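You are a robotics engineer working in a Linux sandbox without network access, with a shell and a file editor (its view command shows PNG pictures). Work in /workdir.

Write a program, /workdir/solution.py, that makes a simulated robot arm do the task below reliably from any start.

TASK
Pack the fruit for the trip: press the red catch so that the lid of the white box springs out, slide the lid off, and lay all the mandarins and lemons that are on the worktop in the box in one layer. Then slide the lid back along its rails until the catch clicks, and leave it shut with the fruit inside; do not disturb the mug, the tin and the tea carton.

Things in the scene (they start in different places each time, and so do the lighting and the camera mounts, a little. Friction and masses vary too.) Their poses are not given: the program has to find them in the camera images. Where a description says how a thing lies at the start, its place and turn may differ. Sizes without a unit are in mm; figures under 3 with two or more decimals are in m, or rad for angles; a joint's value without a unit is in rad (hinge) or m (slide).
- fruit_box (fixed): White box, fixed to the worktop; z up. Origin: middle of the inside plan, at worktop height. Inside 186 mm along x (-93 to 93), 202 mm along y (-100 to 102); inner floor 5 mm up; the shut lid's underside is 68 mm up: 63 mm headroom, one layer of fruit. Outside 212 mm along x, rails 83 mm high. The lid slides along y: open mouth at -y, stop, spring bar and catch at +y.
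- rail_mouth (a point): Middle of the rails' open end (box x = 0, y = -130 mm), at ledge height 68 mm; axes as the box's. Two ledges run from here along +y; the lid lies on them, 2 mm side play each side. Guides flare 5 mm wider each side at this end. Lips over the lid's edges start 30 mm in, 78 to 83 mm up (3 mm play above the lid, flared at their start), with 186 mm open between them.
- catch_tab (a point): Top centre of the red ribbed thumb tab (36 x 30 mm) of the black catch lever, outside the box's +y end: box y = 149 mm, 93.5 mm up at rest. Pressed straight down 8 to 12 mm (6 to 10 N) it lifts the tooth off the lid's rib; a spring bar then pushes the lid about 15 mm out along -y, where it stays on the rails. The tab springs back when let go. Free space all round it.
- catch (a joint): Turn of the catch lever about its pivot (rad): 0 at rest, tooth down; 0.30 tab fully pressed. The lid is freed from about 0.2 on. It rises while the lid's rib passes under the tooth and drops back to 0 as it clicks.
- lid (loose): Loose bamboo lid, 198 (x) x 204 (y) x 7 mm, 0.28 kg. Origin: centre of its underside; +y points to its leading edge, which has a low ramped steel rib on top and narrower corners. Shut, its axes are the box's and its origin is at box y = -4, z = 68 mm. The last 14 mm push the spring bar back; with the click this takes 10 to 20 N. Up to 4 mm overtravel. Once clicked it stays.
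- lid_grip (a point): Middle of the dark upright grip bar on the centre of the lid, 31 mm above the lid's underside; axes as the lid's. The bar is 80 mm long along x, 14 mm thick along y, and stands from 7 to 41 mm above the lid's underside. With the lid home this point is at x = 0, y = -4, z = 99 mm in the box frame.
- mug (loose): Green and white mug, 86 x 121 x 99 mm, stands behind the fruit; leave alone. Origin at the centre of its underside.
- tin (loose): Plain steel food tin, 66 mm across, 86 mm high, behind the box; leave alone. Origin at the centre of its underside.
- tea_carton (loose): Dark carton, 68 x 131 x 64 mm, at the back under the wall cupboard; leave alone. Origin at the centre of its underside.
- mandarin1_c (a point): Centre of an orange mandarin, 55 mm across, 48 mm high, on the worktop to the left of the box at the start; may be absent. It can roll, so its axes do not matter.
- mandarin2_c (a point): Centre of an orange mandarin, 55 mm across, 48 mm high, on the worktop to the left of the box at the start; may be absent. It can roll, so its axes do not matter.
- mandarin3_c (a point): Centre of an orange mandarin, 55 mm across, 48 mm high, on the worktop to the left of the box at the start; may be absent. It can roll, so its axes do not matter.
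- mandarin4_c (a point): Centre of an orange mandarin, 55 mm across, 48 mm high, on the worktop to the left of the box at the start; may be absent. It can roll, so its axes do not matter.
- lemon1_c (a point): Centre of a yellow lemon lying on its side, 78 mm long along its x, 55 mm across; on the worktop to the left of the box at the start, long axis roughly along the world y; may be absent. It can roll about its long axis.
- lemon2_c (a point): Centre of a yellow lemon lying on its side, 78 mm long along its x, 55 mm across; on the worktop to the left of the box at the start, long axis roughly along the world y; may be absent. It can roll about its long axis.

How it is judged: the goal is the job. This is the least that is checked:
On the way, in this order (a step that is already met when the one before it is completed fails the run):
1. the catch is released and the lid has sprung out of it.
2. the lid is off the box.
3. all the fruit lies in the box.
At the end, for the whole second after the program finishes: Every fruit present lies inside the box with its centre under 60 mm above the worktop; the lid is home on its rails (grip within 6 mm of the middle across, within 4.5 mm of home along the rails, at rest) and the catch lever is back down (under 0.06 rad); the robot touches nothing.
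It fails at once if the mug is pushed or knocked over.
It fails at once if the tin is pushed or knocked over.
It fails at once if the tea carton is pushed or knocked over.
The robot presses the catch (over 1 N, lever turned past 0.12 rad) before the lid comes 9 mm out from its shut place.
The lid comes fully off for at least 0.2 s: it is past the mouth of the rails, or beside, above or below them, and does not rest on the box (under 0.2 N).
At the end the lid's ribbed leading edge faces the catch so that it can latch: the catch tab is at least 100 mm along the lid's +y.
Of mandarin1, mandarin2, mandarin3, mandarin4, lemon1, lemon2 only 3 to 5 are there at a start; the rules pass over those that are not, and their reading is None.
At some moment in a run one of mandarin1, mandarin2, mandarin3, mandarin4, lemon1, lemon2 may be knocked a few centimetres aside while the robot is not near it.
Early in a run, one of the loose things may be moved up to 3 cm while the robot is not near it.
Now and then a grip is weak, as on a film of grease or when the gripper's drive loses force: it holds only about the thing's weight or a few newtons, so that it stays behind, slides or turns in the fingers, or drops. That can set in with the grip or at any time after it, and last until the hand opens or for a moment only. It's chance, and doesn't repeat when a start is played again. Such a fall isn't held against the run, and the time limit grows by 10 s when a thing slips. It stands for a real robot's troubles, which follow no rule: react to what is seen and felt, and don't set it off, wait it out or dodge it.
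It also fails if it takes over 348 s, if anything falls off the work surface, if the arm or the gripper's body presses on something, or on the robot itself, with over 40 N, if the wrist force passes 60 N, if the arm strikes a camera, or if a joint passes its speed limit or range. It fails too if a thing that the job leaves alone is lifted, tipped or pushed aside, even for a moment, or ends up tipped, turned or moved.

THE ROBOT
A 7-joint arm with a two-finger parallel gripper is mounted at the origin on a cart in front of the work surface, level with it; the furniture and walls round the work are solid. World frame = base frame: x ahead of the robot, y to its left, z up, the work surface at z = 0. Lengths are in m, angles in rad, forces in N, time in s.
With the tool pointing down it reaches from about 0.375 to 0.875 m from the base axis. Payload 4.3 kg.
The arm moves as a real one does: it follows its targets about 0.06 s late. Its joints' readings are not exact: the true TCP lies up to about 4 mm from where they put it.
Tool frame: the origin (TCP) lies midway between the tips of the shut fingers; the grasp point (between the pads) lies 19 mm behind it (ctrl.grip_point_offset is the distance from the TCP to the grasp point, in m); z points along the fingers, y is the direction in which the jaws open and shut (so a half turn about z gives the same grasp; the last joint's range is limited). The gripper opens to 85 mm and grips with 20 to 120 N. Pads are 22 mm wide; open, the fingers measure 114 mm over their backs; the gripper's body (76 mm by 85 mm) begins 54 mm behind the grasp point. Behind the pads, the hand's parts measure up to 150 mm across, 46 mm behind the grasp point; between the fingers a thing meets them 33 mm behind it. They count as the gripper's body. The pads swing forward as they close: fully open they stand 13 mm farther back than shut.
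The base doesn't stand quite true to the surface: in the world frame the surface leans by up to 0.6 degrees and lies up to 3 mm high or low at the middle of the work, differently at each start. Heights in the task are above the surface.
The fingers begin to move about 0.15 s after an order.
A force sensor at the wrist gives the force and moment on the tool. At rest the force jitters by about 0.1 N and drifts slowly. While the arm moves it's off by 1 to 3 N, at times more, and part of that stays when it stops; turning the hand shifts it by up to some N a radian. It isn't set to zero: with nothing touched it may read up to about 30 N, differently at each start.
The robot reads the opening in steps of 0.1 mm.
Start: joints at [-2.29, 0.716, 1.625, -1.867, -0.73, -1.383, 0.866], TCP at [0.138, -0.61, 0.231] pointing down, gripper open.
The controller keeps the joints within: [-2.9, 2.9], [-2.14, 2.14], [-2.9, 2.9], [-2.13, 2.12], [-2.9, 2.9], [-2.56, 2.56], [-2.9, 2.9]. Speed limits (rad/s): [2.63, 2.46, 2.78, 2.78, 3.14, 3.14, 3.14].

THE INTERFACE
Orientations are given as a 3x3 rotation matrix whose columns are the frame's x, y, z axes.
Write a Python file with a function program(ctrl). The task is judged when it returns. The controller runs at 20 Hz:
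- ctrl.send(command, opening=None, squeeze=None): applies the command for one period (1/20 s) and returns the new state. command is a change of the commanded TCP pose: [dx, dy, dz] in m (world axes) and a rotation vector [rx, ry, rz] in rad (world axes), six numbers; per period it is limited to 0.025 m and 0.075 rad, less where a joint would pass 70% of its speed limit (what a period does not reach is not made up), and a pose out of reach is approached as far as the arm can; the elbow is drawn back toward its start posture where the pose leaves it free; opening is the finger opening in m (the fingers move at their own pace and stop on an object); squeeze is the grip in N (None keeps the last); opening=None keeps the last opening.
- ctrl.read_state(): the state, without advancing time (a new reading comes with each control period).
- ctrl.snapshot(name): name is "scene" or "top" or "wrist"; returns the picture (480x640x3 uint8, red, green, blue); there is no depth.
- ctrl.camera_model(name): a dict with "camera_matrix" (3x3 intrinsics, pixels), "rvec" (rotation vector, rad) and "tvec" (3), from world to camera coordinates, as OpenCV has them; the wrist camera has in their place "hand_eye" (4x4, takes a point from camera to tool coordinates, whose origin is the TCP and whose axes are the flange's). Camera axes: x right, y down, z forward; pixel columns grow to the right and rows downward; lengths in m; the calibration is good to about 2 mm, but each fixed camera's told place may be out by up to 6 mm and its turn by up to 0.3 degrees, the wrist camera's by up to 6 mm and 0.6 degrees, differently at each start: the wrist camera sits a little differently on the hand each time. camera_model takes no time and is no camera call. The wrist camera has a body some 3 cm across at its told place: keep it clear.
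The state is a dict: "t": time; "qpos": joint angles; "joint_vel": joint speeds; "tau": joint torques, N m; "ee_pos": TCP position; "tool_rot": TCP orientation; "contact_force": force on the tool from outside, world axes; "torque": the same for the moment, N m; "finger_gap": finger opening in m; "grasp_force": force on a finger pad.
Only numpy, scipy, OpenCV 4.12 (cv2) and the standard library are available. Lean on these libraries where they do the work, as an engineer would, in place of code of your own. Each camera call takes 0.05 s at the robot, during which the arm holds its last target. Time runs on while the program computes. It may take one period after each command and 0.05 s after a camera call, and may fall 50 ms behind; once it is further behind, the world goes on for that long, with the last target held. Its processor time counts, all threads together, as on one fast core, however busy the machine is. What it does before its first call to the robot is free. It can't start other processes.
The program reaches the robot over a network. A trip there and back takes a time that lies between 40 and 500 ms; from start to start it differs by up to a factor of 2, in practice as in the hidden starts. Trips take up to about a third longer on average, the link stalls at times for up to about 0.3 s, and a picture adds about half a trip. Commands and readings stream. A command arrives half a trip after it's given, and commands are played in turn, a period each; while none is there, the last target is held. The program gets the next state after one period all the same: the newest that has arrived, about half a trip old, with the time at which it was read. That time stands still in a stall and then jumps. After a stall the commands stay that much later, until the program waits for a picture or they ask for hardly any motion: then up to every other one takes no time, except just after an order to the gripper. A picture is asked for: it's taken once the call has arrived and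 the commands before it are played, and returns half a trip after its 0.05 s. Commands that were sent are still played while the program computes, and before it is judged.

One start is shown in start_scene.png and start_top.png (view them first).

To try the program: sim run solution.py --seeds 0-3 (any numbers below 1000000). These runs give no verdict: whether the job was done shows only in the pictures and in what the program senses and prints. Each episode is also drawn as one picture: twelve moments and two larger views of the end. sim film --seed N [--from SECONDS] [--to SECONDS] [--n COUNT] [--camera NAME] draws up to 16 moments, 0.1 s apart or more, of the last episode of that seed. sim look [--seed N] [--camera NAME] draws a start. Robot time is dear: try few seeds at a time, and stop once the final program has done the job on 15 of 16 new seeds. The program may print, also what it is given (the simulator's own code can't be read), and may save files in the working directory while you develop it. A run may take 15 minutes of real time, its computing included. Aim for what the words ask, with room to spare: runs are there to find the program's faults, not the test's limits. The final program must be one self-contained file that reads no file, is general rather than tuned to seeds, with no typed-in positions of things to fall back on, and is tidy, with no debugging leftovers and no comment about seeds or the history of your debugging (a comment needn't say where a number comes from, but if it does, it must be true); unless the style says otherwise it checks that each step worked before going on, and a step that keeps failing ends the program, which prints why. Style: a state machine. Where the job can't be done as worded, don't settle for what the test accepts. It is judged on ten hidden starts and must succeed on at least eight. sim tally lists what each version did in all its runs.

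View /workdir/start_scene.png

View /workdir/start_top.png

```bash
cd /workdir; ls -la; sim --help; sim run --help; sim look --help; sim film --help; nproc; python3 -V
```

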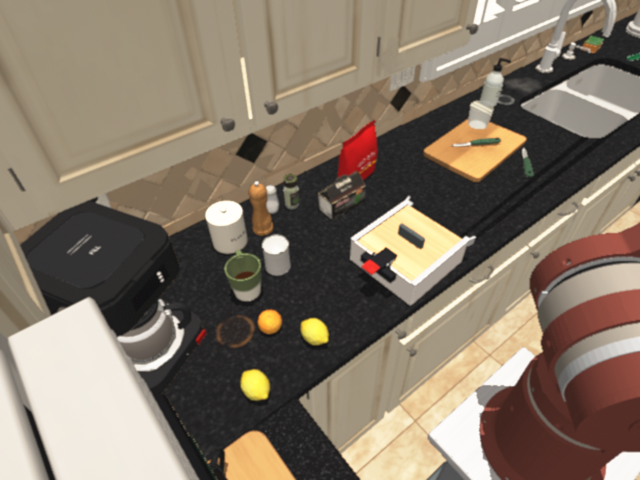

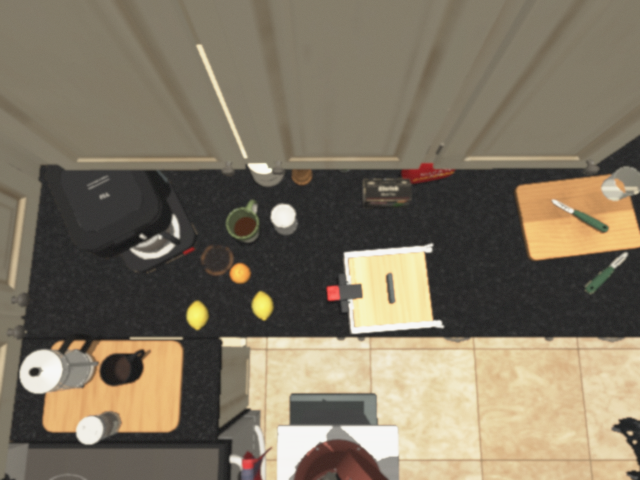

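```text
total 764
drwxr-xr-x  3 agent agent   4096 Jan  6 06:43 .
drwxr-xr-x 23 root  root    4096 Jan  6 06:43 ..
drwxr-xr-x  2 agent agent   4096 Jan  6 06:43 pics
-rw-r--r--  1 agent agent 386592 Jan  1  1970 start_scene.png
-rw-r--r--  1 agent agent 378633 Jan  1  1970 start_top.png
usage: sim [-h] {run,look,film,tally} ...

positional arguments:
  {run,look,film,tally}

options:
  -h, --help            show this help message and exit
usage: sim run [-h] [--seeds SEEDS] [--film] program

positional arguments:
  program

options:
  -h, --help     show this help message and exit
  --seeds SEEDS
  --film
usage: sim look [-h] [--seed SEED] [--camera CAMERA]

options:
  -h, --help       show this help message and exit
  --seed SEED
  --camera CAMERA
usage: sim film [-h] [--seed SEED] [--from START] [--to STOP] [--n N]
                [--camera CAMERA]

options:
  -h, --help       show this help message and exit
  --seed SEED
  --from START
  --to STOP
  --n N
  --camera CAMERA
4
Python 3.13.15
```

```bash
cd /workdir; mkdir -p d; cat > probe.py <<'E'
import numpy as np, cv2, pickle, time, os
def program(ctrl):
    s=ctrl.read_state()
    d={'s':s}
    for n in ('scene','top','wrist'):
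        d[n]=ctrl.snapshot(n); d[n+'_m']=ctrl.camera_model(n)
        print(ctrl.read_state()['t'])
    k=len(os.listdir('d'))
    pickle.dump(d,open('d/p_%d.pkl'%int(abs(d['top_m']['tvec'][0])*1e7),'wb'))
    print(s,d['top_m'],d['scene_m'],d['wrist_m'],ctrl.grip_point_offset,[a for a in dir(ctrl) if a[0]!='_'])
E
time sim run probe.py --seeds 0-7; ls d pics
```

```text
seed 0: ran (1.92 s)
  peaks (forces smoothed over 0.04 s; joint_speed as a share of its limit): {'wrist_N': 0.02, 'joint_speed': 0.0}
  printed:
    0.15
    0.3833
    0.575
    {'t': 0.0, 'qpos': array([-2.29041147,  0.71620622,  1.62433558, -1.86707989, -0.72986131,
           -1.38332796,  0.86592004]), 'joint_vel': array([-0.0012605 , -0.00054809, -0.00111106, -0.00034256,  0.00074723,
            0.00271965,  0.00016323]), 'tau': array([ 2.89031503e-02, -8.68699982e+01,  2.07507977e+01,  2.39543096e+01,
           -1.66823563e+00,  7.53281877e-03,  4.25068197e-02]), 'ee_pos': array([ 0.13740551, -0.60948591,  0.23091641]), 'tool_rot': array([[ 2.19975237e-01, -9.75505451e-01,  1.02096554e-04],
           [-9.75505193e-01, -2.19975099e-01,  7.58212100e-04],
           [-7.17181337e-04, -2.66383605e-04, -9.99999707e-01]]), 'contact_force': array([  3.45554728,   6.42657076, -10.75079123]), 'torque': array([ 0.2204271 , -0.01510396,  0.06000421]), 'grasp_force': 0.0, 'finger_gap': 0.085371} {'camera_matrix': array([[488.15125838,   0.        , 321.78135463],
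           [  0.        , 488.15125838, 243.36306425],
           [  0.        ,   0.        ,   1.        ]]), 'rvec': array([ 2.10616838, -2.11668699,  0.21330822]), 'tvec': array([0.06087923, 0.62903754, 1.27390917])} {'camera_matrix': array([[456.48676065,   0.        , 325.91516213],
           [  0.        , 456.48676065, 239.23791138],
           [  0.        ,   0.        ,   1.        ]]), 'rvec': array([ 1.05804875, -2.44121835,  0.95014492]), 'tvec': array([0.42194875, 0.35530901, 0.90579105])} {'camera_matrix': array([[402.75347585,   0.        , 314.98325215],
           [  0.        , 402.75347585, 237.74139741],
           [  0.        ,   0.        ,   1.        ]]), 'hand_eye': array([[-4.40855234e-05, -9.63679937e-01, -2.67059877e-01,
             6.84249986e-02],
           [ 9.99999984e-01,  3.58683080e-06, -1.78020300e-04,
            -1.94827472e-03],
           [ 1.72512490e-04, -2.67059881e-01,  9.63679921e-01,
            -1.42600313e-01],
           [ 0.00000000e+00,  0.00000000e+00,  0.00000000e+00,
             1.00000000e+00]])} 0.0187 ['IKError', 'camera_model', 'grip_point_offset', 'read_state', 'send', 'snapshot']
seed 1: ran (2.02 s)
  peaks (forces smoothed over 0.04 s; joint_speed as a share of its limit): {'wrist_N': 0.02, 'joint_speed': 0.0}
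  printed:
    0.175
    0.4
    0.6667
    {'t': 0.0, 'qpos': array([-2.2904071 ,  0.716224  ,  1.62431467, -1.86709065, -0.72985856,
           -1.38329463,  0.86589445]), 'joint_vel': array([-1.08823116e-03, -6.85994766e-05,  1.27400979e-03,  1.39258593e-03,
            7.46552891e-04,  7.59778911e-04,  4.69858653e-04]), 'tau': array([ 8.67881306e-01, -8.76288154e+01,  2.10350787e+01,  2.38341799e+01,
           -1.59599518e+00,  4.07019522e-02,  4.18458024e-02]), 'ee_pos': array([ 0.13741014, -0.60948367,  0.23090109]), 'tool_rot': array([[ 2.19995452e-01, -9.75500889e-01,  1.27785286e-04],
           [-9.75500628e-01, -2.19995292e-01,  7.72456330e-04],
           [-7.25419675e-04, -2.94591506e-04, -9.99999693e-01]]), 'contact_force': array([ 0.89762614, -6.27992317, -2.77637271]), 'torque': array([ 0.01665303, -0.01555406,  0.02422888]), 'grasp_force': 0.0, 'finger_gap': 0.085371} {'camera_matrix': array([[488.15125838,   0.        , 321.78135463],
           [  0.        , 488.15125838, 243.36306425],
           [  0.        ,   0.        ,   1.        ]]), 'rvec': array([ 2.11366548, -2.15341554,  0.19092238]), 'tvec': array([0.05219634, 0.59645149, 1.28715275])} {'camera_matrix': array([[456.48676065,   0.        , 325.91516213],
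           [  0.        , 456.48676065, 239.23791138],
           [  0.        ,   0.        ,   1.        ]]), 'rvec': array([ 1.13205982, -2.4087777 ,  0.95554163]), 'tvec': array([0.45124214, 0.38265099, 0.89710987])} {'camera_matrix': array([[402.75347585,   0.        , 314.98325215],
           [  0.        , 402.75347585, 237.74139741],
           [  0.        ,   0.        ,   1.        ]]), 'hand_eye': array([[-4.40855234e-05, -9.63679937e-01, -2.67059877e-01,
             6.84249158e-02],
           [ 9.99999984e-01,  3.58683081e-06, -1.78020300e-04,
            -1.94818380e-03],
           [ 1.72512490e-04, -2.67059881e-01,  9.63679921e-01,
            -1.42596473e-01],
           [ 0.00000000e+00,  0.00000000e+00,  0.00000000e+00,
             1.00000000e+00]])} 0.0187 ['IKError', 'camera_model', 'grip_point_offset', 'read_state', 'send', 'snapshot']
seed 2: ran (1.97 s)
  peaks (forces smoothed over 0.04 s; joint_speed as a share of its limit): {'wrist_N': 0.01, 'joint_speed': 0.0}
  printed:
    0.225
    0.425
    0.625
    {'t': 0.0, 'qpos': array([-2.29037898,  0.7162171 ,  1.62432676, -1.86708165, -0.72987168,
           -1.38328332,  0.86590299]), 'joint_vel': array([ 0.00093151,  0.00042818,  0.00068832, -0.00093012,  0.0005308 ,
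            0.00035102,  0.00011767]), 'tau': array([-2.25964439e-01, -8.66788137e+01,  2.06417682e+01,  2.39938036e+01,
           -1.66334591e+00,  5.02565475e-03, -7.31375884e-03]), 'ee_pos': array([ 0.13743501, -0.60949065,  0.2309103 ]), 'tool_rot': array([[ 2.20020087e-01, -9.75495332e-01,  1.38630688e-04],
           [-9.75495096e-01, -2.20019929e-01,  7.41253420e-04],
           [-6.92587737e-04, -2.98324198e-04, -9.99999716e-01]]), 'contact_force': array([-0.26028444, -2.26701347, -9.2668319 ]), 'torque': array([ 0.03708109, -0.13865478,  0.03156699]), 'grasp_force': 0.0, 'finger_gap': 0.085371} {'camera_matrix': array([[488.15125838,   0.        , 321.78135463],
           [  0.        , 488.15125838, 243.36306425],
           [  0.        ,   0.        ,   1.        ]]), 'rvec': array([ 2.07702435, -2.14129041,  0.20053501]), 'tvec': array([0.06435025, 0.61146179, 1.2990938 ])} {'camera_matrix': array([[456.48676065,   0.        , 325.91516213],
           [  0.        , 456.48676065, 239.23791138],
           [  0.        ,   0.        ,   1.        ]]), 'rvec': array([ 1.11407972, -2.41694804,  0.9512485 ]), 'tvec': array([0.41518013, 0.37249452, 0.90591424])} {'camera_matrix': array([[402.75347585,   0.        , 314.98325215],
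           [  0.        , 402.75347585, 237.74139741],
           [  0.        ,   0.        ,   1.        ]]), 'hand_eye': array([[-4.40855234e-05, -9.63679937e-01, -2.67059877e-01,
             6.84301059e-02],
           [ 9.99999984e-01,  3.58683080e-06, -1.78020300e-04,
            -1.95453645e-03],
           [ 1.72512490e-04, -2.67059881e-01,  9.63679921e-01,
            -1.42588907e-01],
           [ 0.00000000e+00,  0.00000000e+00,  0.00000000e+00,
             1.00000000e+00]])} 0.0187 ['IKError', 'camera_model', 'grip_point_offset', 'read_state', 'send', 'snapshot']
seed 3: ran (2.02 s)
  peaks (forces smoothed over 0.04 s; joint_speed as a share of its limit): {'wrist_N': 0.03, 'joint_speed': 0.0}
  printed:
    0.175
    0.4
    0.6667
    {'t': 0.0, 'qpos': array([-2.29038255,  0.71621372,  1.62431563, -1.8670824 , -0.7298404 ,
           -1.38329848,  0.86590735]), 'joint_vel': array([ 1.36381319e-04,  6.97188722e-04, -2.60547435e-04, -6.17994087e-04,
           -8.87271582e-05, -5.19249082e-04, -1.96425910e-04]), 'tau': array([-1.11567034e+00, -8.64694455e+01,  2.04978500e+01,  2.94253447e+01,
           -1.66171377e+00, -7.90342428e-04,  5.14027733e-02]), 'ee_pos': array([ 0.13742718, -0.60947802,  0.23090632]), 'tool_rot': array([[ 2.19998960e-01, -9.75500098e-01,  1.31310904e-04],
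           [-9.75499833e-01, -2.19998795e-01,  7.78132789e-04],
           [-7.30180371e-04, -2.99282169e-04, -9.99999689e-01]]), 'contact_force': array([3.07998043, 0.09504115, 0.49745696]), 'torque': array([-0.00510299, -0.04272249,  0.02040195]), 'grasp_force': 0.0, 'finger_gap': 0.085371} {'camera_matrix': array([[488.15125838,   0.        , 321.78135463],
           [  0.        , 488.15125838, 243.36306425],
           [  0.        ,   0.        ,   1.        ]]), 'rvec': array([ 2.10041032, -2.12796186,  0.20265404]), 'tvec': array([0.05354144, 0.60904788, 1.29227883])} {'camera_matrix': array([[456.48676065,   0.        , 325.91516213],
           [  0.        , 456.48676065, 239.23791138],
           [  0.        ,   0.        ,   1.        ]]), 'rvec': array([ 1.1502008 , -2.39423264,  0.96535086]), 'tvec': array([0.42380878, 0.38439381, 0.90171987])} {'camera_matrix': array([[402.75347585,   0.        , 314.98325215],
           [  0.        , 402.75347585, 237.74139741],
           [  0.        ,   0.        ,   1.        ]]), 'hand_eye': array([[-4.40855234e-05, -9.63679937e-01, -2.67059877e-01,
             6.84268279e-02],
           [ 9.99999984e-01,  3.58683080e-06, -1.78020300e-04,
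            -1.95047867e-03],
           [ 1.72512490e-04, -2.67059881e-01,  9.63679921e-01,
            -1.42598325e-01],
           [ 0.00000000e+00,  0.00000000e+00,  0.00000000e+00,
             1.00000000e+00]])} 0.0187 ['IKError', 'camera_model', 'grip_point_offset', 'read_state', 'send', 'snapshot']
seed 4: ran (2.33 s)
  peaks (forces smoothed over 0.04 s; joint_speed as a share of its limit): {'wrist_N': 0.01, 'joint_speed': 0.0}
  printed:
    0.25
    0.6417
    0.9417
    {'t': 0.0, 'qpos': array([-2.29040109,  0.71622412,  1.62431981, -1.86707026, -0.72985563,
           -1.38330168,  0.86587926]), 'joint_vel': array([-3.64888397e-04, -5.18056165e-04, -3.64000561e-04,  5.13134205e-04,
            5.29898379e-04, -5.83067123e-04, -2.42284032e-05]), 'tau': array([ 6.39493655e-01, -8.76553591e+01,  2.09242458e+01,  2.37726133e+01,
           -1.64697512e+00,  7.54263432e-02, -1.85007853e-02]), 'ee_pos': array([ 0.13741663, -0.60948899,  0.23090819]), 'tool_rot': array([[ 2.20006356e-01, -9.75498429e-01,  1.37768306e-04],
           [-9.75498174e-01, -2.20006190e-01,  7.66849629e-04],
           [-7.17750728e-04, -3.03104523e-04, -9.99999696e-01]]), 'contact_force': array([-7.78720621, -0.74902935, -2.29934102]), 'torque': array([-0.03190513,  0.21051492,  0.07711203]), 'grasp_force': 0.0, 'finger_gap': 0.085371} {'camera_matrix': array([[488.15125838,   0.        , 321.78135463],
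           [  0.        , 488.15125838, 243.36306425],
           [  0.        ,   0.        ,   1.        ]]), 'rvec': array([ 2.03755697, -2.19343248,  0.21802365]), 'tvec': array([0.08242652, 0.62821287, 1.26904748])} {'camera_matrix': array([[456.48676065,   0.        , 325.91516213],
           [  0.        , 456.48676065, 239.23791138],
           [  0.        ,   0.        ,   1.        ]]), 'rvec': array([ 1.12247073, -2.43050991,  0.96186853]), 'tvec': array([0.43521234, 0.38367067, 0.93038774])} {'camera_matrix': array([[402.75347585,   0.        , 314.98325215],
           [  0.        , 402.75347585, 237.74139741],
           [  0.        ,   0.        ,   1.        ]]), 'hand_eye': array([[-4.40855234e-05, -9.63679937e-01, -2.67059877e-01,
             6.84229766e-02],
           [ 9.99999984e-01,  3.58683080e-06, -1.78020300e-04,
            -1.94586140e-03],
           [ 1.72512490e-04, -2.67059881e-01,  9.63679921e-01,
            -1.42596634e-01],
           [ 0.00000000e+00,  0.00000000e+00,  0.00000000e+00,
             1.00000000e+00]])} 0.0187 ['IKError', 'camera_model', 'grip_point_offset', 'read_state', 'send', 'snapshot']
seed 5: ran (2.38 s)
  peaks (forces smoothed over 0.04 s; joint_speed as a share of its limit): {'wrist_N': 0.03, 'joint_speed': 0.0}
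  printed:
    0.4333
    0.7083
    1.0083
    {'t': 0.0, 'qpos': array([-2.29039295,  0.71620369,  1.62431924, -1.86710291, -0.72985232,
           -1.38331786,  0.86587528]), 'joint_vel': array([-0.00066779, -0.00117323,  0.00045127,  0.00010453,  0.00071567,
           -0.00167719, -0.00076452]), 'tau': array([ 8.10659066e-02, -8.67299774e+01,  2.07252388e+01,  2.39575023e+01,
           -1.69697812e+00,  4.21565687e-03,  6.13938397e-02]), 'ee_pos': array([ 0.13741108, -0.60947278,  0.23090571]), 'tool_rot': array([[ 2.20038018e-01, -9.75491293e-01,  9.15341768e-05],
           [-9.75491018e-01, -2.20037883e-01,  7.77016505e-04],
           [-7.37831849e-04, -2.60263939e-04, -9.99999694e-01]]), 'contact_force': array([ 1.38117483, -7.52639144, -1.50397772]), 'torque': array([-0.50701926, -0.04122954, -0.24529413]), 'grasp_force': 0.0, 'finger_gap': 0.085371} {'camera_matrix': array([[488.15125838,   0.        , 321.78135463],
           [  0.        , 488.15125838, 243.36306425],
           [  0.        ,   0.        ,   1.        ]]), 'rvec': array([ 2.06518946, -2.14565192,  0.21581267]), 'tvec': array([0.06550816, 0.61706622, 1.29255465])} {'camera_matrix': array([[456.48676065,   0.        , 325.91516213],
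           [  0.        , 456.48676065, 239.23791138],
           [  0.        ,   0.        ,   1.        ]]), 'rvec': array([ 1.10310693, -2.38835094,  0.97596847]), 'tvec': array([0.45305474, 0.38937473, 0.89133261])} {'camera_matrix': array([[402.75347585,   0.        , 314.98325215],
           [  0.        , 402.75347585, 237.74139741],
           [  0.        ,   0.        ,   1.        ]]), 'hand_eye': array([[-4.40855234e-05, -9.63679937e-01, -2.67059877e-01,
             6.84303886e-02],
           [ 9.99999984e-01,  3.58683080e-06, -1.78020300e-04,
            -1.95484431e-03],
           [ 1.72512490e-04, -2.67059881e-01,  9.63679921e-01,
            -1.42591621e-01],
           [ 0.00000000e+00,  0.00000000e+00,  0.00000000e+00,
             1.00000000e+00]])} 0.0187 ['IKError', 'camera_model', 'grip_point_offset', 'read_state', 'send', 'snapshot']
seed 6: ran (2.18 s)
  peaks (forces smoothed over 0.04 s; joint_speed as a share of its limit): {'wrist_N': 0.01, 'joint_speed': 0.0}
  printed:
    0.175
    0.5
    0.8
    {'t': 0.0, 'qpos': array([-2.29041957,  0.71620714,  1.62431614, -1.86708692, -0.72987643,
           -1.38328663,  0.8658978 ]), 'joint_vel': array([ 5.39599021e-05, -6.49160456e-04, -3.38472341e-04,  6.82674279e-04,
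            2.08333684e-04, -3.01008243e-04, -9.92883517e-05]), 'tau': array([ 7.96471976e-01, -8.74296322e+01,  2.09636450e+01,  2.38446704e+01,
           -1.68462989e+00,  4.98902839e-02,  9.54983346e-03]), 'ee_pos': array([ 0.13740196, -0.6094959 ,  0.23090998]), 'tool_rot': array([[ 2.19981956e-01, -9.75503934e-01,  1.18577389e-04],
           [-9.75503694e-01, -2.19981812e-01,  7.38173598e-04],
           [-6.94006380e-04, -2.78057552e-04, -9.99999721e-01]]), 'contact_force': array([-3.26589001,  8.62039377,  0.94183209]), 'torque': array([ 0.27237105,  0.12790143, -0.22490236]), 'grasp_force': 0.0, 'finger_gap': 0.085371} {'camera_matrix': array([[488.15125838,   0.        , 321.78135463],
           [  0.        , 488.15125838, 243.36306425],
           [  0.        ,   0.        ,   1.        ]]), 'rvec': array([ 2.14452033, -2.09514666,  0.19665617]), 'tvec': array([0.02219197, 0.60817407, 1.3090287 ])} {'camera_matrix': array([[456.48676065,   0.        , 325.91516213],
           [  0.        , 456.48676065, 239.23791138],
           [  0.        ,   0.        ,   1.        ]]), 'rvec': array([ 1.08041071, -2.43138097,  0.95835218]), 'tvec': array([0.45729708, 0.38248853, 0.92496452])} {'camera_matrix': array([[402.75347585,   0.        , 314.98325215],
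           [  0.        , 402.75347585, 237.74139741],
           [  0.        ,   0.        ,   1.        ]]), 'hand_eye': array([[-4.40855234e-05, -9.63679937e-01, -2.67059877e-01,
             6.84251918e-02],
           [ 9.99999984e-01,  3.58683080e-06, -1.78020300e-04,
            -1.94851043e-03],
           [ 1.72512490e-04, -2.67059881e-01,  9.63679921e-01,
            -1.42597665e-01],
           [ 0.00000000e+00,  0.00000000e+00,  0.00000000e+00,
             1.00000000e+00]])} 0.0187 ['IKError', 'camera_model', 'grip_point_offset', 'read_state', 'send', 'snapshot']
seed 7: ran (2.33 s)
  peaks (forces smoothed over 0.04 s; joint_speed as a share of its limit): {'wrist_N': 0.01, 'joint_speed': 0.0}
  printed:
    0.275
    0.6083
    0.9417
    {'t': 0.0, 'qpos': array([-2.29040265,  0.71621596,  1.62431756, -1.86710793, -0.72985473,
           -1.38331293,  0.86589681]), 'joint_vel': array([ 1.19522234e-04,  5.36682924e-05,  9.85034872e-04, -7.84449033e-04,
            5.26862219e-04,  4.99837026e-04, -3.60733847e-04]), 'tau': array([-4.49784440e-01, -8.64819363e+01,  2.05286507e+01,  2.96313239e+01,
           -1.69599060e+00, -5.49541352e-02,  4.59753892e-02]), 'ee_pos': array([ 0.13740614, -0.60947247,  0.23089944]), 'tool_rot': array([[ 2.20009962e-01, -9.75497620e-01,  9.90501225e-05],
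           [-9.75497342e-01, -2.20009819e-01,  7.84870580e-04],
           [-7.43847383e-04, -2.69302477e-04, -9.99999687e-01]]), 'contact_force': array([ 1.82515591, -6.04143806,  0.64340446]), 'torque': array([-0.14871123, -0.04567351, -0.04197251]), 'grasp_force': 0.0, 'finger_gap': 0.085371} {'camera_matrix': array([[488.15125838,   0.        , 321.78135463],
           [  0.        , 488.15125838, 243.36306425],
           [  0.        ,   0.        ,   1.        ]]), 'rvec': array([ 2.11252584, -2.14229586,  0.22609069]), 'tvec': array([0.0308984 , 0.60690819, 1.2729115 ])} {'camera_matrix': array([[456.48676065,   0.        , 325.91516213],
           [  0.        , 456.48676065, 239.23791138],
           [  0.        ,   0.        ,   1.        ]]), 'rvec': array([ 1.09265281, -2.38306459,  0.98384027]), 'tvec': array([0.4234731 , 0.38731378, 0.8884056 ])} {'camera_matrix': array([[402.75347585,   0.        , 314.98325215],
           [  0.        , 402.75347585, 237.74139741],
           [  0.        ,   0.        ,   1.        ]]), 'hand_eye': array([[-4.40855234e-05, -9.63679937e-01, -2.67059877e-01,
             6.84225953e-02],
           [ 9.99999984e-01,  3.58683080e-06, -1.78020300e-04,
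            -1.94540750e-03],
           [ 1.72512490e-04, -2.67059881e-01,  9.63679921e-01,
            -1.42596405e-01],
           [ 0.00000000e+00,  0.00000000e+00,  0.00000000e+00,
             1.00000000e+00]])} 0.0187 ['IKError', 'camera_model', 'grip_point_offset', 'read_state', 'send', 'snapshot']
8 run
d:
p_221919.pkl
p_308984.pkl
p_521963.pkl
p_535414.pkl
p_608792.pkl
p_643502.pkl
p_655081.pkl
p_824265.pkl

pics:

real	0m43.435s
user	0m0.064s
sys	0m0.028s
```

```bash
cd /workdir; cat > v1.py <<'E'
import pickle,glob,cv2,numpy as np
def ortho(img,m,z,x0,x1,y0,y1,res):
    X,Y=np.meshgrid(np.arange(x1,x0,-res),np.arange(y1,y0,-res),indexing='ij')
    P=np.stack([X,Y,X*0+z],-1).reshape(-1,3)
    R=cv2.Rodrigues(m['rvec'])[0];c=(P@R.T+m['tvec'])@m['camera_matrix'].T
    uv=(c[:,:2]/c[:,2:]).reshape(*X.shape,2).astype('f4')
    o=cv2.remap(img,uv,None,cv2.INTER_CUBIC)
    for x in np.arange(np.ceil(x0*10)/10,x1,.1): cv2.line(o,(0,int((x1-x)/res)),(8,int((x1-x)/res)),(0,255,0));cv2.putText(o,'%.1f'%x,(8,int((x1-x)/res)),0,.35,(0,255,0))
    for y in np.arange(np.ceil(y0*10)/10,y1,.1): cv2.line(o,(int((y1-y)/res),0),(int((y1-y)/res),8),(0,255,0));cv2.putText(o,'%.1f'%y,(int((y1-y)/res),18),0,.35,(0,255,0))
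    return o
L=[]
for f in sorted(glob.glob('d/p_*')):
    d=pickle.load(open(f,'rb'))
    L.append(ortho(d['top'],d['top_m'],0,.35,1.05,-.8,.7,.002))
    for n in('top','scene'):
        m=d[n+'_m'];print(n,-cv2.Rodrigues(m['rvec'])[0].T@m['tvec'])
cv2.imwrite('a.png',np.vstack([np.hstack(L[i:i+2]) for i in range(0,8,2)])[...,::-1])
cv2.imwrite('b.png',np.hstack([d['wrist'],cv2.resize(d['scene'][180:340,310:523],None,fx=3,fy=3,interpolation=cv2.INTER_CUBIC)])[...,::-1])
E
python3 v1.py; ls pics
```

View /workdir/a.png

View /workdir/b.png

```text
top [0.35015991 0.02724847 1.40020351]
scene [0.03088627 0.56988217 0.9408814 ]
top [0.35072651 0.04785127 1.36539266]
scene [-0.01170326  0.54294698  0.90756683]
top [0.36714296 0.05076244 1.37035406]
scene [0.03020554 0.56252468 0.91515079]
top [0.34353107 0.03806088 1.38720163]
scene [0.00225885 0.55237576 0.91397327]
top [0.35626639 0.05304648 1.37568144]
scene [0.00663274 0.538563   0.91359102]
top [0.33961885 0.0327973  1.39615707]
scene [1.93966266e-04 5.36974622e-01 9.18403802e-01]
top [0.33267393 0.03642032 1.39418836]
scene [0.01354481 0.56347123 0.91305083]
top [0.36602376 0.05063073 1.36944886]
scene [0.0233513  0.56747662 0.93790155]
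```

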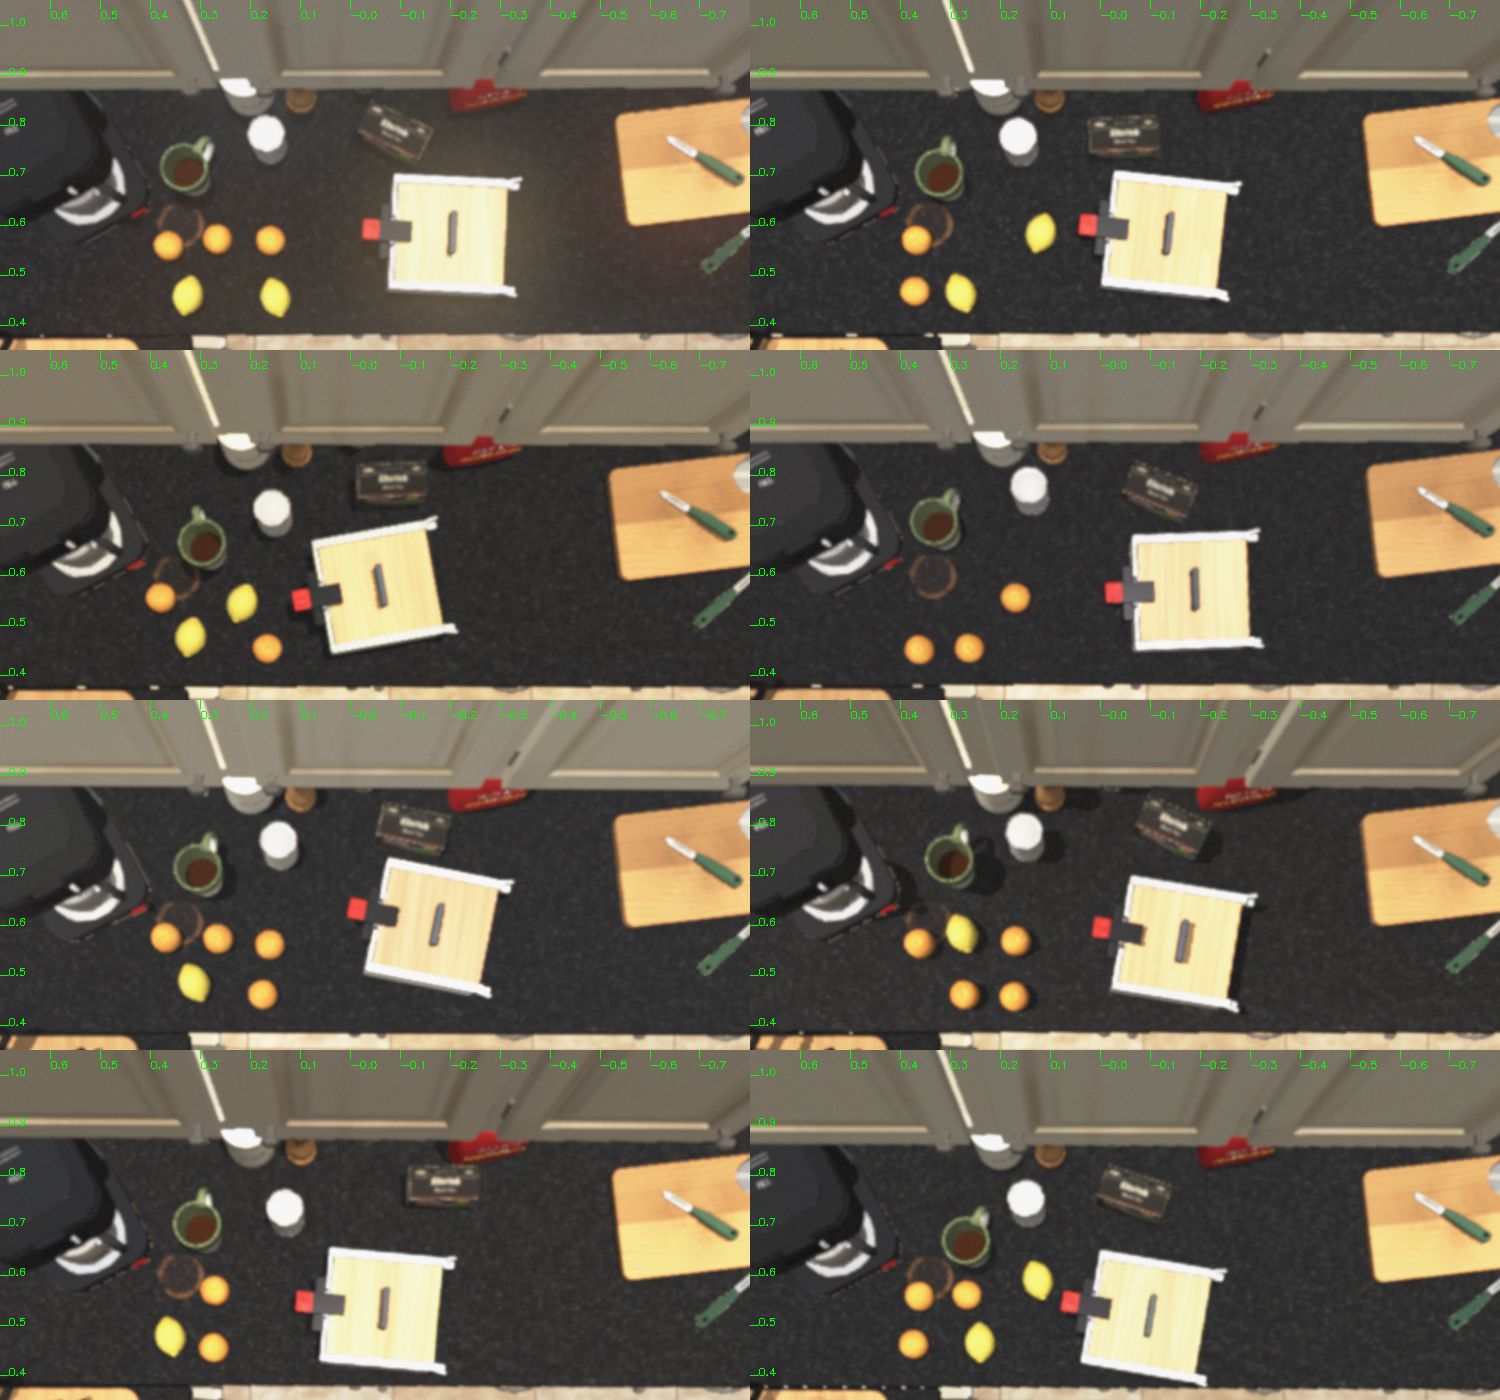

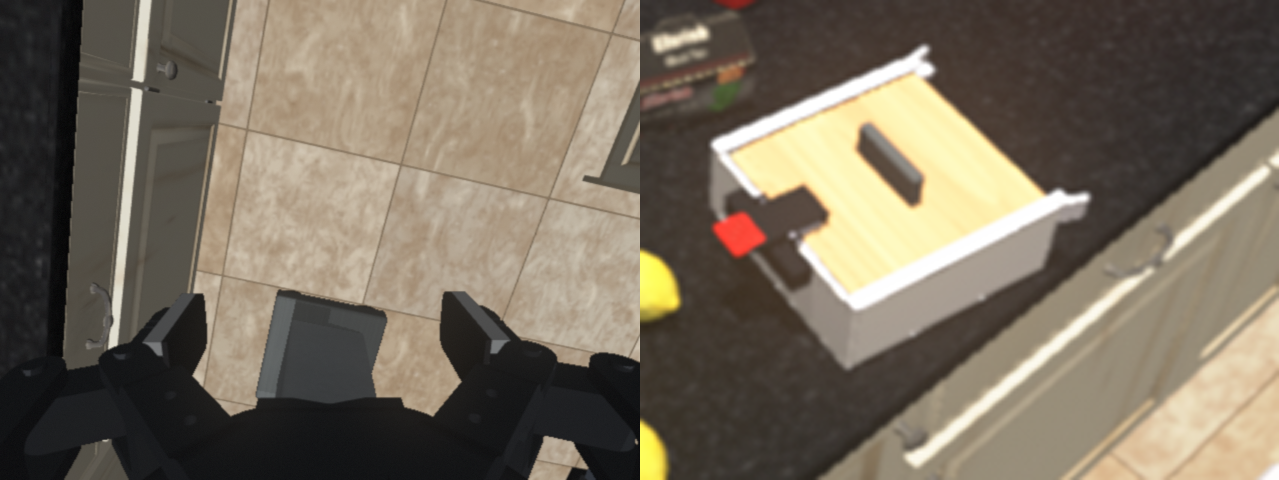

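```bash
cd /workdir; cat > v2.py <<'E'
import pickle,cv2,numpy as np
d=pickle.load(open('d/p_608792.pkl','rb'))
a=cv2.resize(d['top'][130:340,0:480],None,fx=3,fy=3,interpolation=cv2.INTER_CUBIC)
b=cv2.resize(d['scene'][0:330,0:480],None,fx=3,fy=3,interpolation=cv2.INTER_CUBIC)
cv2.imwrite('a.png',np.vstack([a,b])[...,::-1])
E
python3 v2.py
```

View /workdir/a.png

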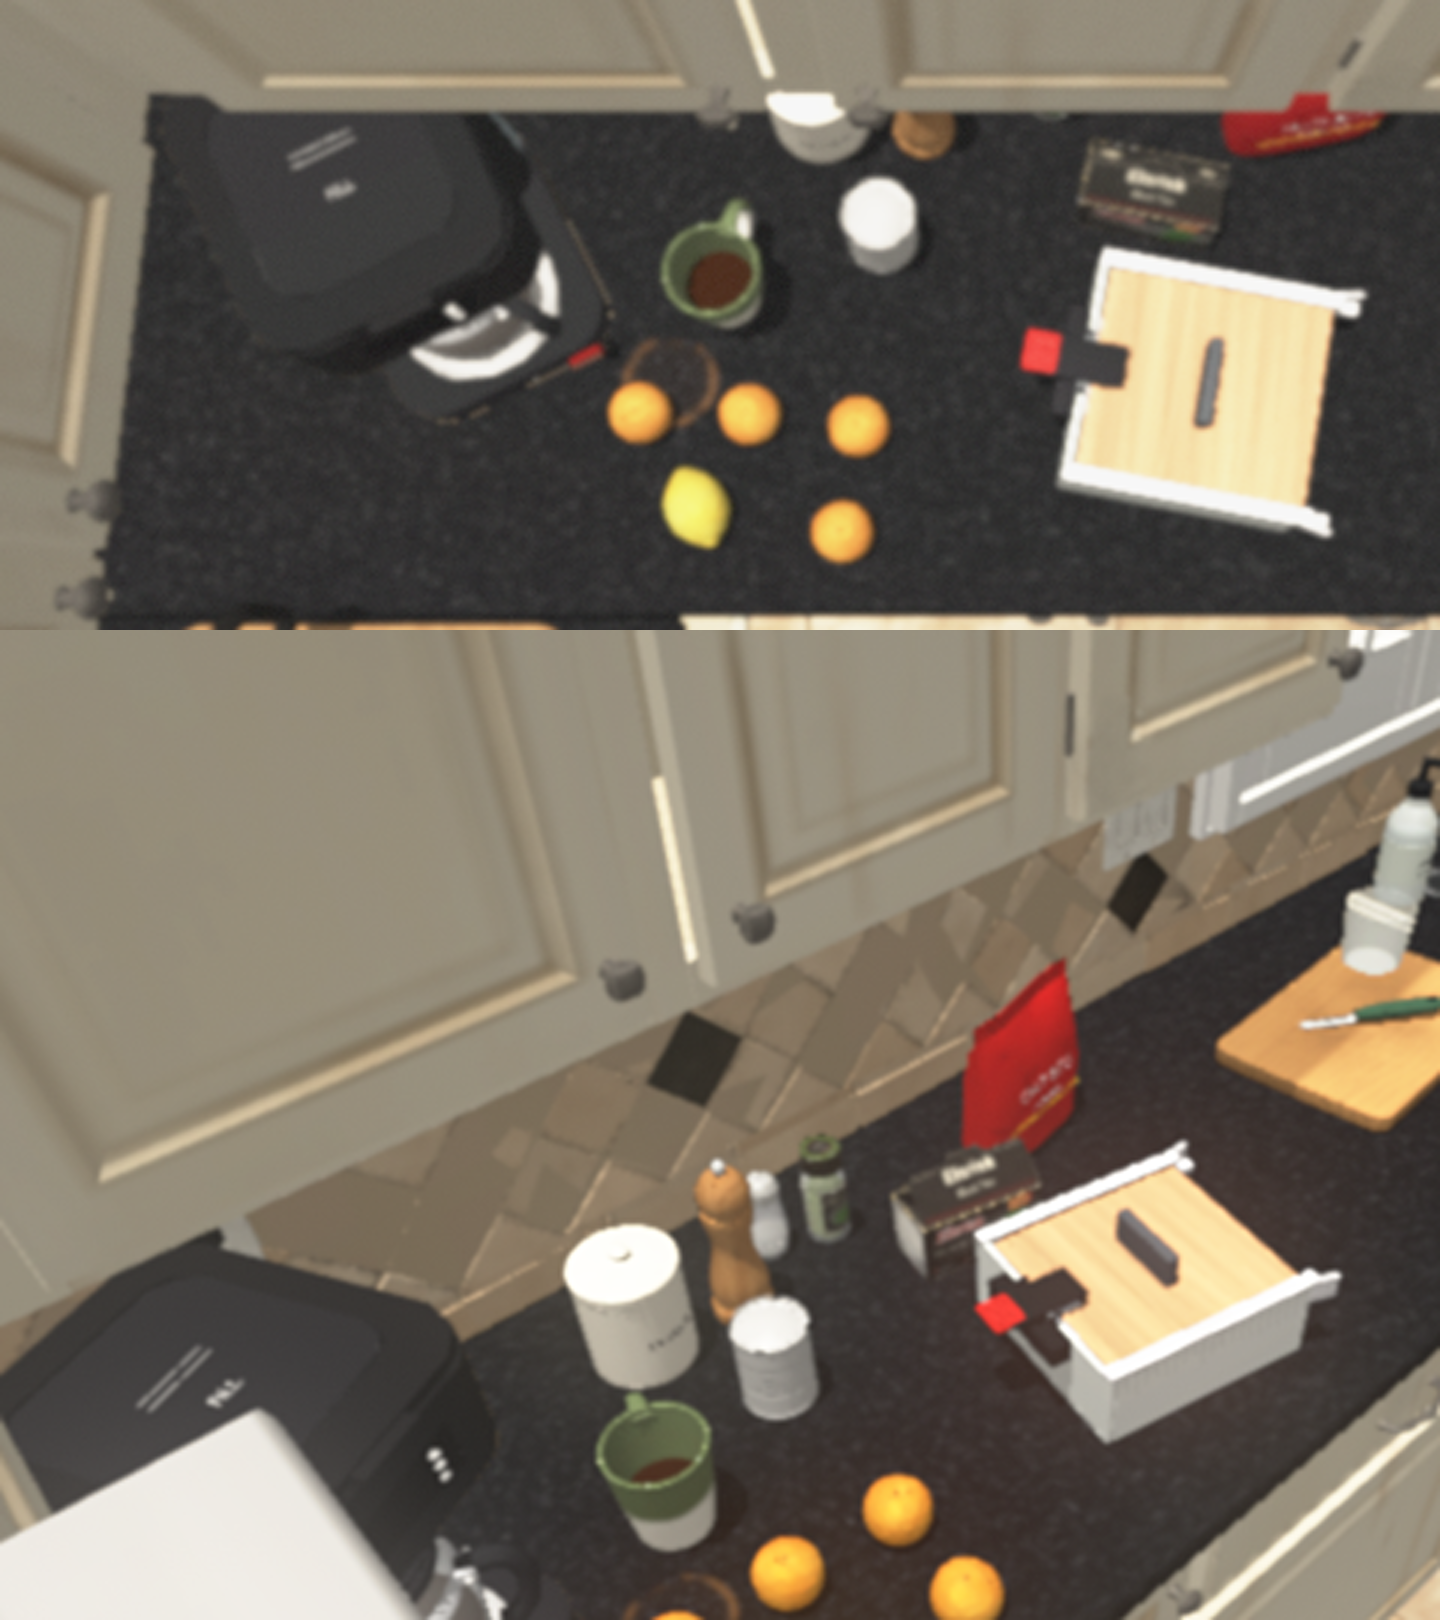

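```bash
cd /workdir; cat > v3.py <<'E'
import pickle,cv2,numpy as np
d=pickle.load(open('d/p_608792.pkl','rb'))
def P(m): return m['camera_matrix']@np.c_[cv2.Rodrigues(m['rvec'])[0],m['tvec']]
for n,a,b in [('knob1',(716,108),(622,980)),('knob2',(866,108),(755,922)),('cupb',(790,95),(715,985)),('fill',(340,190),(210,1400)),('tab',(1041,350),(1000,1312)),('mug',(712,268),(654,1445)),('tin',(878,214),(770,1325)),('m',(858,426),(898,1508))]:
    X=cv2.triangulatePoints(P(d['top_m']),P(d['scene_m']),np.array([a[0]/3-.33,a[1]/3+130-.33]),np.array([b[0]/3-.33,(b[1]-630)/3-.33]));print(n,(X[:3]/X[3]).ravel().round(3))
E
python3 v3.py
```

```text
knob1 [0.699 0.216 0.468]
knob2 [0.698 0.118 0.468]
cupb [0.709 0.162 0.44 ]
fill [0.692 0.524 0.332]
tab [ 0.613 -0.012  0.085]
mug [0.69  0.285 0.09 ]
tin [0.744 0.136 0.078]
m [0.555 0.157 0.021]
```

```bash
cd /workdir; cat > probe2.py <<'E'
import numpy as np, cv2, pickle
from scipy.spatial.transform import Rotation as Ro
def down(yaw): return Ro.from_euler('z',yaw).as_matrix()@np.diag([1.,-1,-1])
def program(ctrl):
    s=ctrl.read_state(); C={'p':s['ee_pos'].copy(),'R':s['tool_rot'].copy()}; log=[];shots=[]
    def send(p,R,**k):
        s=ctrl.send(np.r_[p-C['p'],Ro.from_matrix(R@C['R'].T).as_rotvec()],**k);C['p']=p;C['R']=R;log.append((p,R,s));return s
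    def wait(n,**k):
        for i in range(n): s=send(C['p'],C['R'],**k)
        return s
    def move(p,R,v=.25):
        p=np.array(p);p0,R0=C['p'],C['R'];rv=Ro.from_matrix(R@R0.T).as_rotvec()
        n=int(max(np.linalg.norm(p-p0)/v,np.linalg.norm(rv)/.9,.2)*1.5*20)
        for i in range(1,n+1):
            u=i/n;u=u*u*(3-2*u);send(p0+(p-p0)*u,Ro.from_rotvec(rv*u).as_matrix()@R0)
    def shot(tag,al=False):
        wait(6);d={'tag':tag,'wrist':ctrl.snapshot('wrist')};d['s']=wait(1)
        if al: d['top']=ctrl.snapshot('top');d['scene']=ctrl.snapshot('scene')
        shots.append(d);print(tag,d['s']['t'],(d['s']['ee_pos']-C['p']).round(4),d['s']['qpos'].round(2),d['s']['contact_force'].round(1),d['s']['finger_gap'],d['s']['grasp_force'])
    M={n:ctrl.camera_model(n) for n in('top','scene','wrist')}
    img=ctrl.snapshot('top');m=M['top'];Rc=cv2.Rodrigues(m['rvec'])[0];o=-Rc.T@m['tvec']
    def bp(uv,z):
        r=Rc.T@np.linalg.solve(m['camera_matrix'],[*uv,1]);return o+r*(z-o[2])/r[2]
    h=cv2.cvtColor(img,cv2.COLOR_RGB2HSV)
    n,l,st,c=cv2.connectedComponentsWithStats((((h[...,0]<6)|(h[...,0]>174))&(h[...,1]>130)&(h[...,2]>150)).astype('u1'))
    tab=[bp(c[i],.0935) for i in range(1,n) if st[i,4]>80 and .42<bp(c[i],.09)[0]<.7][0]
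    n,l,st,c=cv2.connectedComponentsWithStats((h[...,2]>170).astype('u1'))
    i=min([i for i in range(1,n) if st[i,4]>3000],key=lambda i:np.linalg.norm(bp(c[i],.08)-tab))
    cen=bp(c[i],.08);ey=tab-cen;ey[2]=0;ey/=np.linalg.norm(ey);ex=np.cross(ey,[0,0,1]);yaw=np.arctan2(ex[1],ex[0]);O=tab-.149*ey;O[2]=0
    B=lambda x,y,z:O+x*ex+y*ey+[0,0,z]
    print(O,yaw)
    try:
        move([.45,-.4,.25],down(-.6));R=down(yaw)
        move(B(-.04,0,.25),R);shot('over',1)
        move(B(-.04,0,.22),down(yaw+1.));shot('c1')
        move(B(-.04,0,.22),down(yaw-1.));shot('c2')
        wait(1,opening=0.)
        move(B(0,.149,.125),R);shot('tab',1)
        f0=wait(5)['contact_force']
        for i in range(120):
            s=send(C['p']-[0,0,.0005],R)
            if i>40:print(round(s['t'],2),(C['p'][2]*1e3).round(1),(s['ee_pos'][2]*1e3).round(1),(s['contact_force']-f0).round(1))
            if (s['contact_force']-f0)[2]>12:break
        move(B(0,.149,.15),R);shot('pressed');wait(1,opening=.05)
        move(B(0,-.019,.15),R);shot('bar')
        move(B(0,-.019,.085),R,.05);shot('bar2');wait(20,opening=0.,squeeze=40);shot('grip')
        f0=wait(5)['contact_force']
        for i in range(150):
            s=send(C['p']-ey*.0015,R)
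            if i%8==0:print((s['contact_force']-f0).round(1))
            if np.linalg.norm(s['contact_force']-f0)>25:break
        shot('out',1)
        p=C['p'].copy();p[0]=.5;move(p,R,.1);shot('out2');p=p.copy();p[2]=.03;move(p,R,.1)
        f0=wait(10)['contact_force']
        for i in range(80):
            s=send(C['p']-[0,0,.0003],R)
            if (s['contact_force']-f0)[2]>4:break
        for i in range(8):s=wait(1);print((C['p'][2]*1e3).round(1),(s['ee_pos'][2]*1e3).round(2),(s['contact_force']-f0).round(1))
        wait(15,opening=.05);shot('rel')
        p=C['p'].copy();p[2]=.08;move(p,R);shot('lid1');p=p.copy();p[2]=.18;move(p,R);shot('lid2');wait(1,opening=.085)
        move(B(-.02,0,.2),R);shot('open',1)
        move(B(-.02,.06,.15),down(yaw+1.4));shot('open2')
        move(B(-.02,-.06,.15),down(yaw-1.4));shot('open3')
        move([.48,.26,.2],down(0));shot('fruit',1)
    finally:
        pickle.dump(dict(M=M,log=log,shots=shots,O=O,yaw=yaw,top=img),open('d/e_%d.pkl'%int(abs(m['tvec'][0])*1e7),'wb'))
E
time sim run probe2.py --seeds 3
```

```text
seed 3: stopped at 19.41 s: the force at the wrist passed 60 N (19.41 s)
  peaks (forces smoothed over 0.04 s; joint_speed as a share of its limit): {'wrist_N': 60.19, 'joint_speed': 0.31}
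  printed:
    [ 0.55403725 -0.17142658  0.        ] 0.023816097184844294
    over 4.45 [0.0005 0.0006 0.0008] [-1.49  0.64  1.92 -2.09 -0.62 -1.35  0.63] [ 0.8 -0.1  0.4] 0.085371 0.0
    c1 7.2167 [-0.0001 -0.0011  0.0002] [-1.45  0.63  1.82 -2.12 -0.64 -1.26 -0.38] [ 0.8 -1.5 -0.2] 0.085371 0.0
    c2 11.0833 [-0.0004  0.      0.0001] [-1.19  0.36  1.29 -2.05 -0.4  -1.03  1.27] [2.6 0.2 0. ] 0.085371 0.0
    tab 13.4833 [ 0.0002  0.0009 -0.    ] [-0.78  0.54  1.13 -2.12 -0.64 -0.88  0.71] [1.3 0.1 0.2] 0.0 0.0
    16.33 104.0 108.2 [ 0.2 -0.4  0.3]
    16.38 103.5 107.8 [-0.1 -0.6  0.3]
    16.43 103.0 107.3 [-0.4 -0.3  0.5]
    16.48 102.5 106.7 [-0.  -0.4 -0. ]
    16.54 102.0 106.2 [-0.2 -0.3  0.2]
    16.59 101.5 105.7 [-0.2  0.  -0.1]
    16.62 101.0 105.3 [-0.2 -0.1  0.2]
    16.69 100.5 104.7 [-0.3 -0.5  0. ]
    16.75 100.0 104.1 [-0.1 -0.6 -0.1]
    16.79 99.5 103.7 [-0.3 -0.2 -0.1]
    16.82 99.0 103.4 [-0.1 -0.4 -0.4]
    16.86 98.5 103.0 [-0.3 -0.2 -0.1]
    16.93 98.0 102.4 [-0.2  0.3  0.2]
    16.98 97.5 101.8 [-0.2 -0.2  0.1]
    17.02 97.0 101.4 [ 0.2 -0.3  0.2]
    17.09 96.5 100.7 [0.2 0.1 0.5]
    17.15 96.0 100.1 [ 0.3 -0.   0.2]
    17.2 95.5 99.6 [0.4 0.2 0.3]
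    17.25 95.0 99.1 [ 0.2 -0.2  0. ]
    17.28 94.5 98.8 [ 0.3 -0.4 -0.2]
    17.35 94.0 98.1 [ 0.1 -0.2  0.3]
    17.4 93.5 97.6 [-0.3 -0.1  0.1]
    17.43 93.0 97.3 [-0.3 -0.1  0.1]
    17.49 92.5 96.7 [-0.  -0.1 -0.2]
    17.55 92.0 96.2 [-0.1 -0.3 -0.1]
    17.58 91.5 95.8 [ 0.1 -0.2  0.1]
    17.63 91.0 95.3 [ 0.2 -0.4  0.2]
    17.67 90.5 95.0 [ 0.3 -0.6  0.2]
    17.71 90.0 94.6 [0.3 0.  0.4]
    17.8 89.5 93.7 [ 0.2 -0.1  0.4]
    17.82 89.0 93.4 [ 0.   0.2 -0.1]
    17.87 88.5 93.0 [-0.1  0.2  0. ]
    17.93 88.0 92.4 [0.4 0.  0.2]
    17.99 87.5 91.8 [ 0.2 -0.1  0.1]
    18.05 87.0 91.2 [-0.2 -0.6  0. ]
    18.1 86.5 90.7 [-0.4 -0.3  0.2]
    18.13 86.0 90.3 [ 0.2 -0.7  0.4]
    18.2 85.5 89.7 [ 0.1 -0.2  3.2]
    18.25 85.0 89.2 [-0.5  0.8  4.1]
    18.3 84.5 88.8 [-0.7  1.8  4.4]
    18.35 84.0 88.3 [-1.   2.2  4.6]
    18.39 83.5 87.9 [-1.5  2.2  4.7]
    18.44 83.0 87.3 [-1.9  3.4  4.6]
    18.5 82.5 86.7 [-1.7  4.   4.6]
    18.54 82.0 86.3 [-2.   4.8  4.6]
    18.57 81.5 86.0 [-2.1  5.3  4.5]
    18.64 81.0 85.3 [-0.8  3.7  4.4]
    18.68 80.5 84.9 [-1.5  5.4  4.4]
    18.75 80.0 84.2 [-1.9  5.9  4.4]
    18.8 79.5 83.7 [-1.7  5.8  4.6]
    18.84 79.0 83.3 [-1.8  5.9  4.7]
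    18.9 78.5 82.7 [-1.6  5.8  4.8]
    18.95 78.0 82.2 [-1.7  5.9  4.7]
    18.99 77.5 81.8 [-1.8  5.8  4.7]
    19.04 77.0 81.3 [-1.8  5.7  4.8]
    19.09 76.5 80.8 [-1.8  5.6  4.6]
    19.14 76.0 80.3 [-2.4  5.8  9.1]
    19.18 75.5 80.0 [-3.2  5.6 17.7]
seed 3 drawn, picture: /workdir/pics/film_9_3.png
1 run

real	1m13.457s
user	0m0.070s
sys	0m0.036s
```

```bash
cd /workdir; ls d
```

View /workdir/pics/film_9_3.png

```text
e_535414.pkl
p_221919.pkl
p_308984.pkl
p_521963.pkl
p_535414.pkl
p_608792.pkl
p_643502.pkl
p_655081.pkl
p_824265.pkl
```

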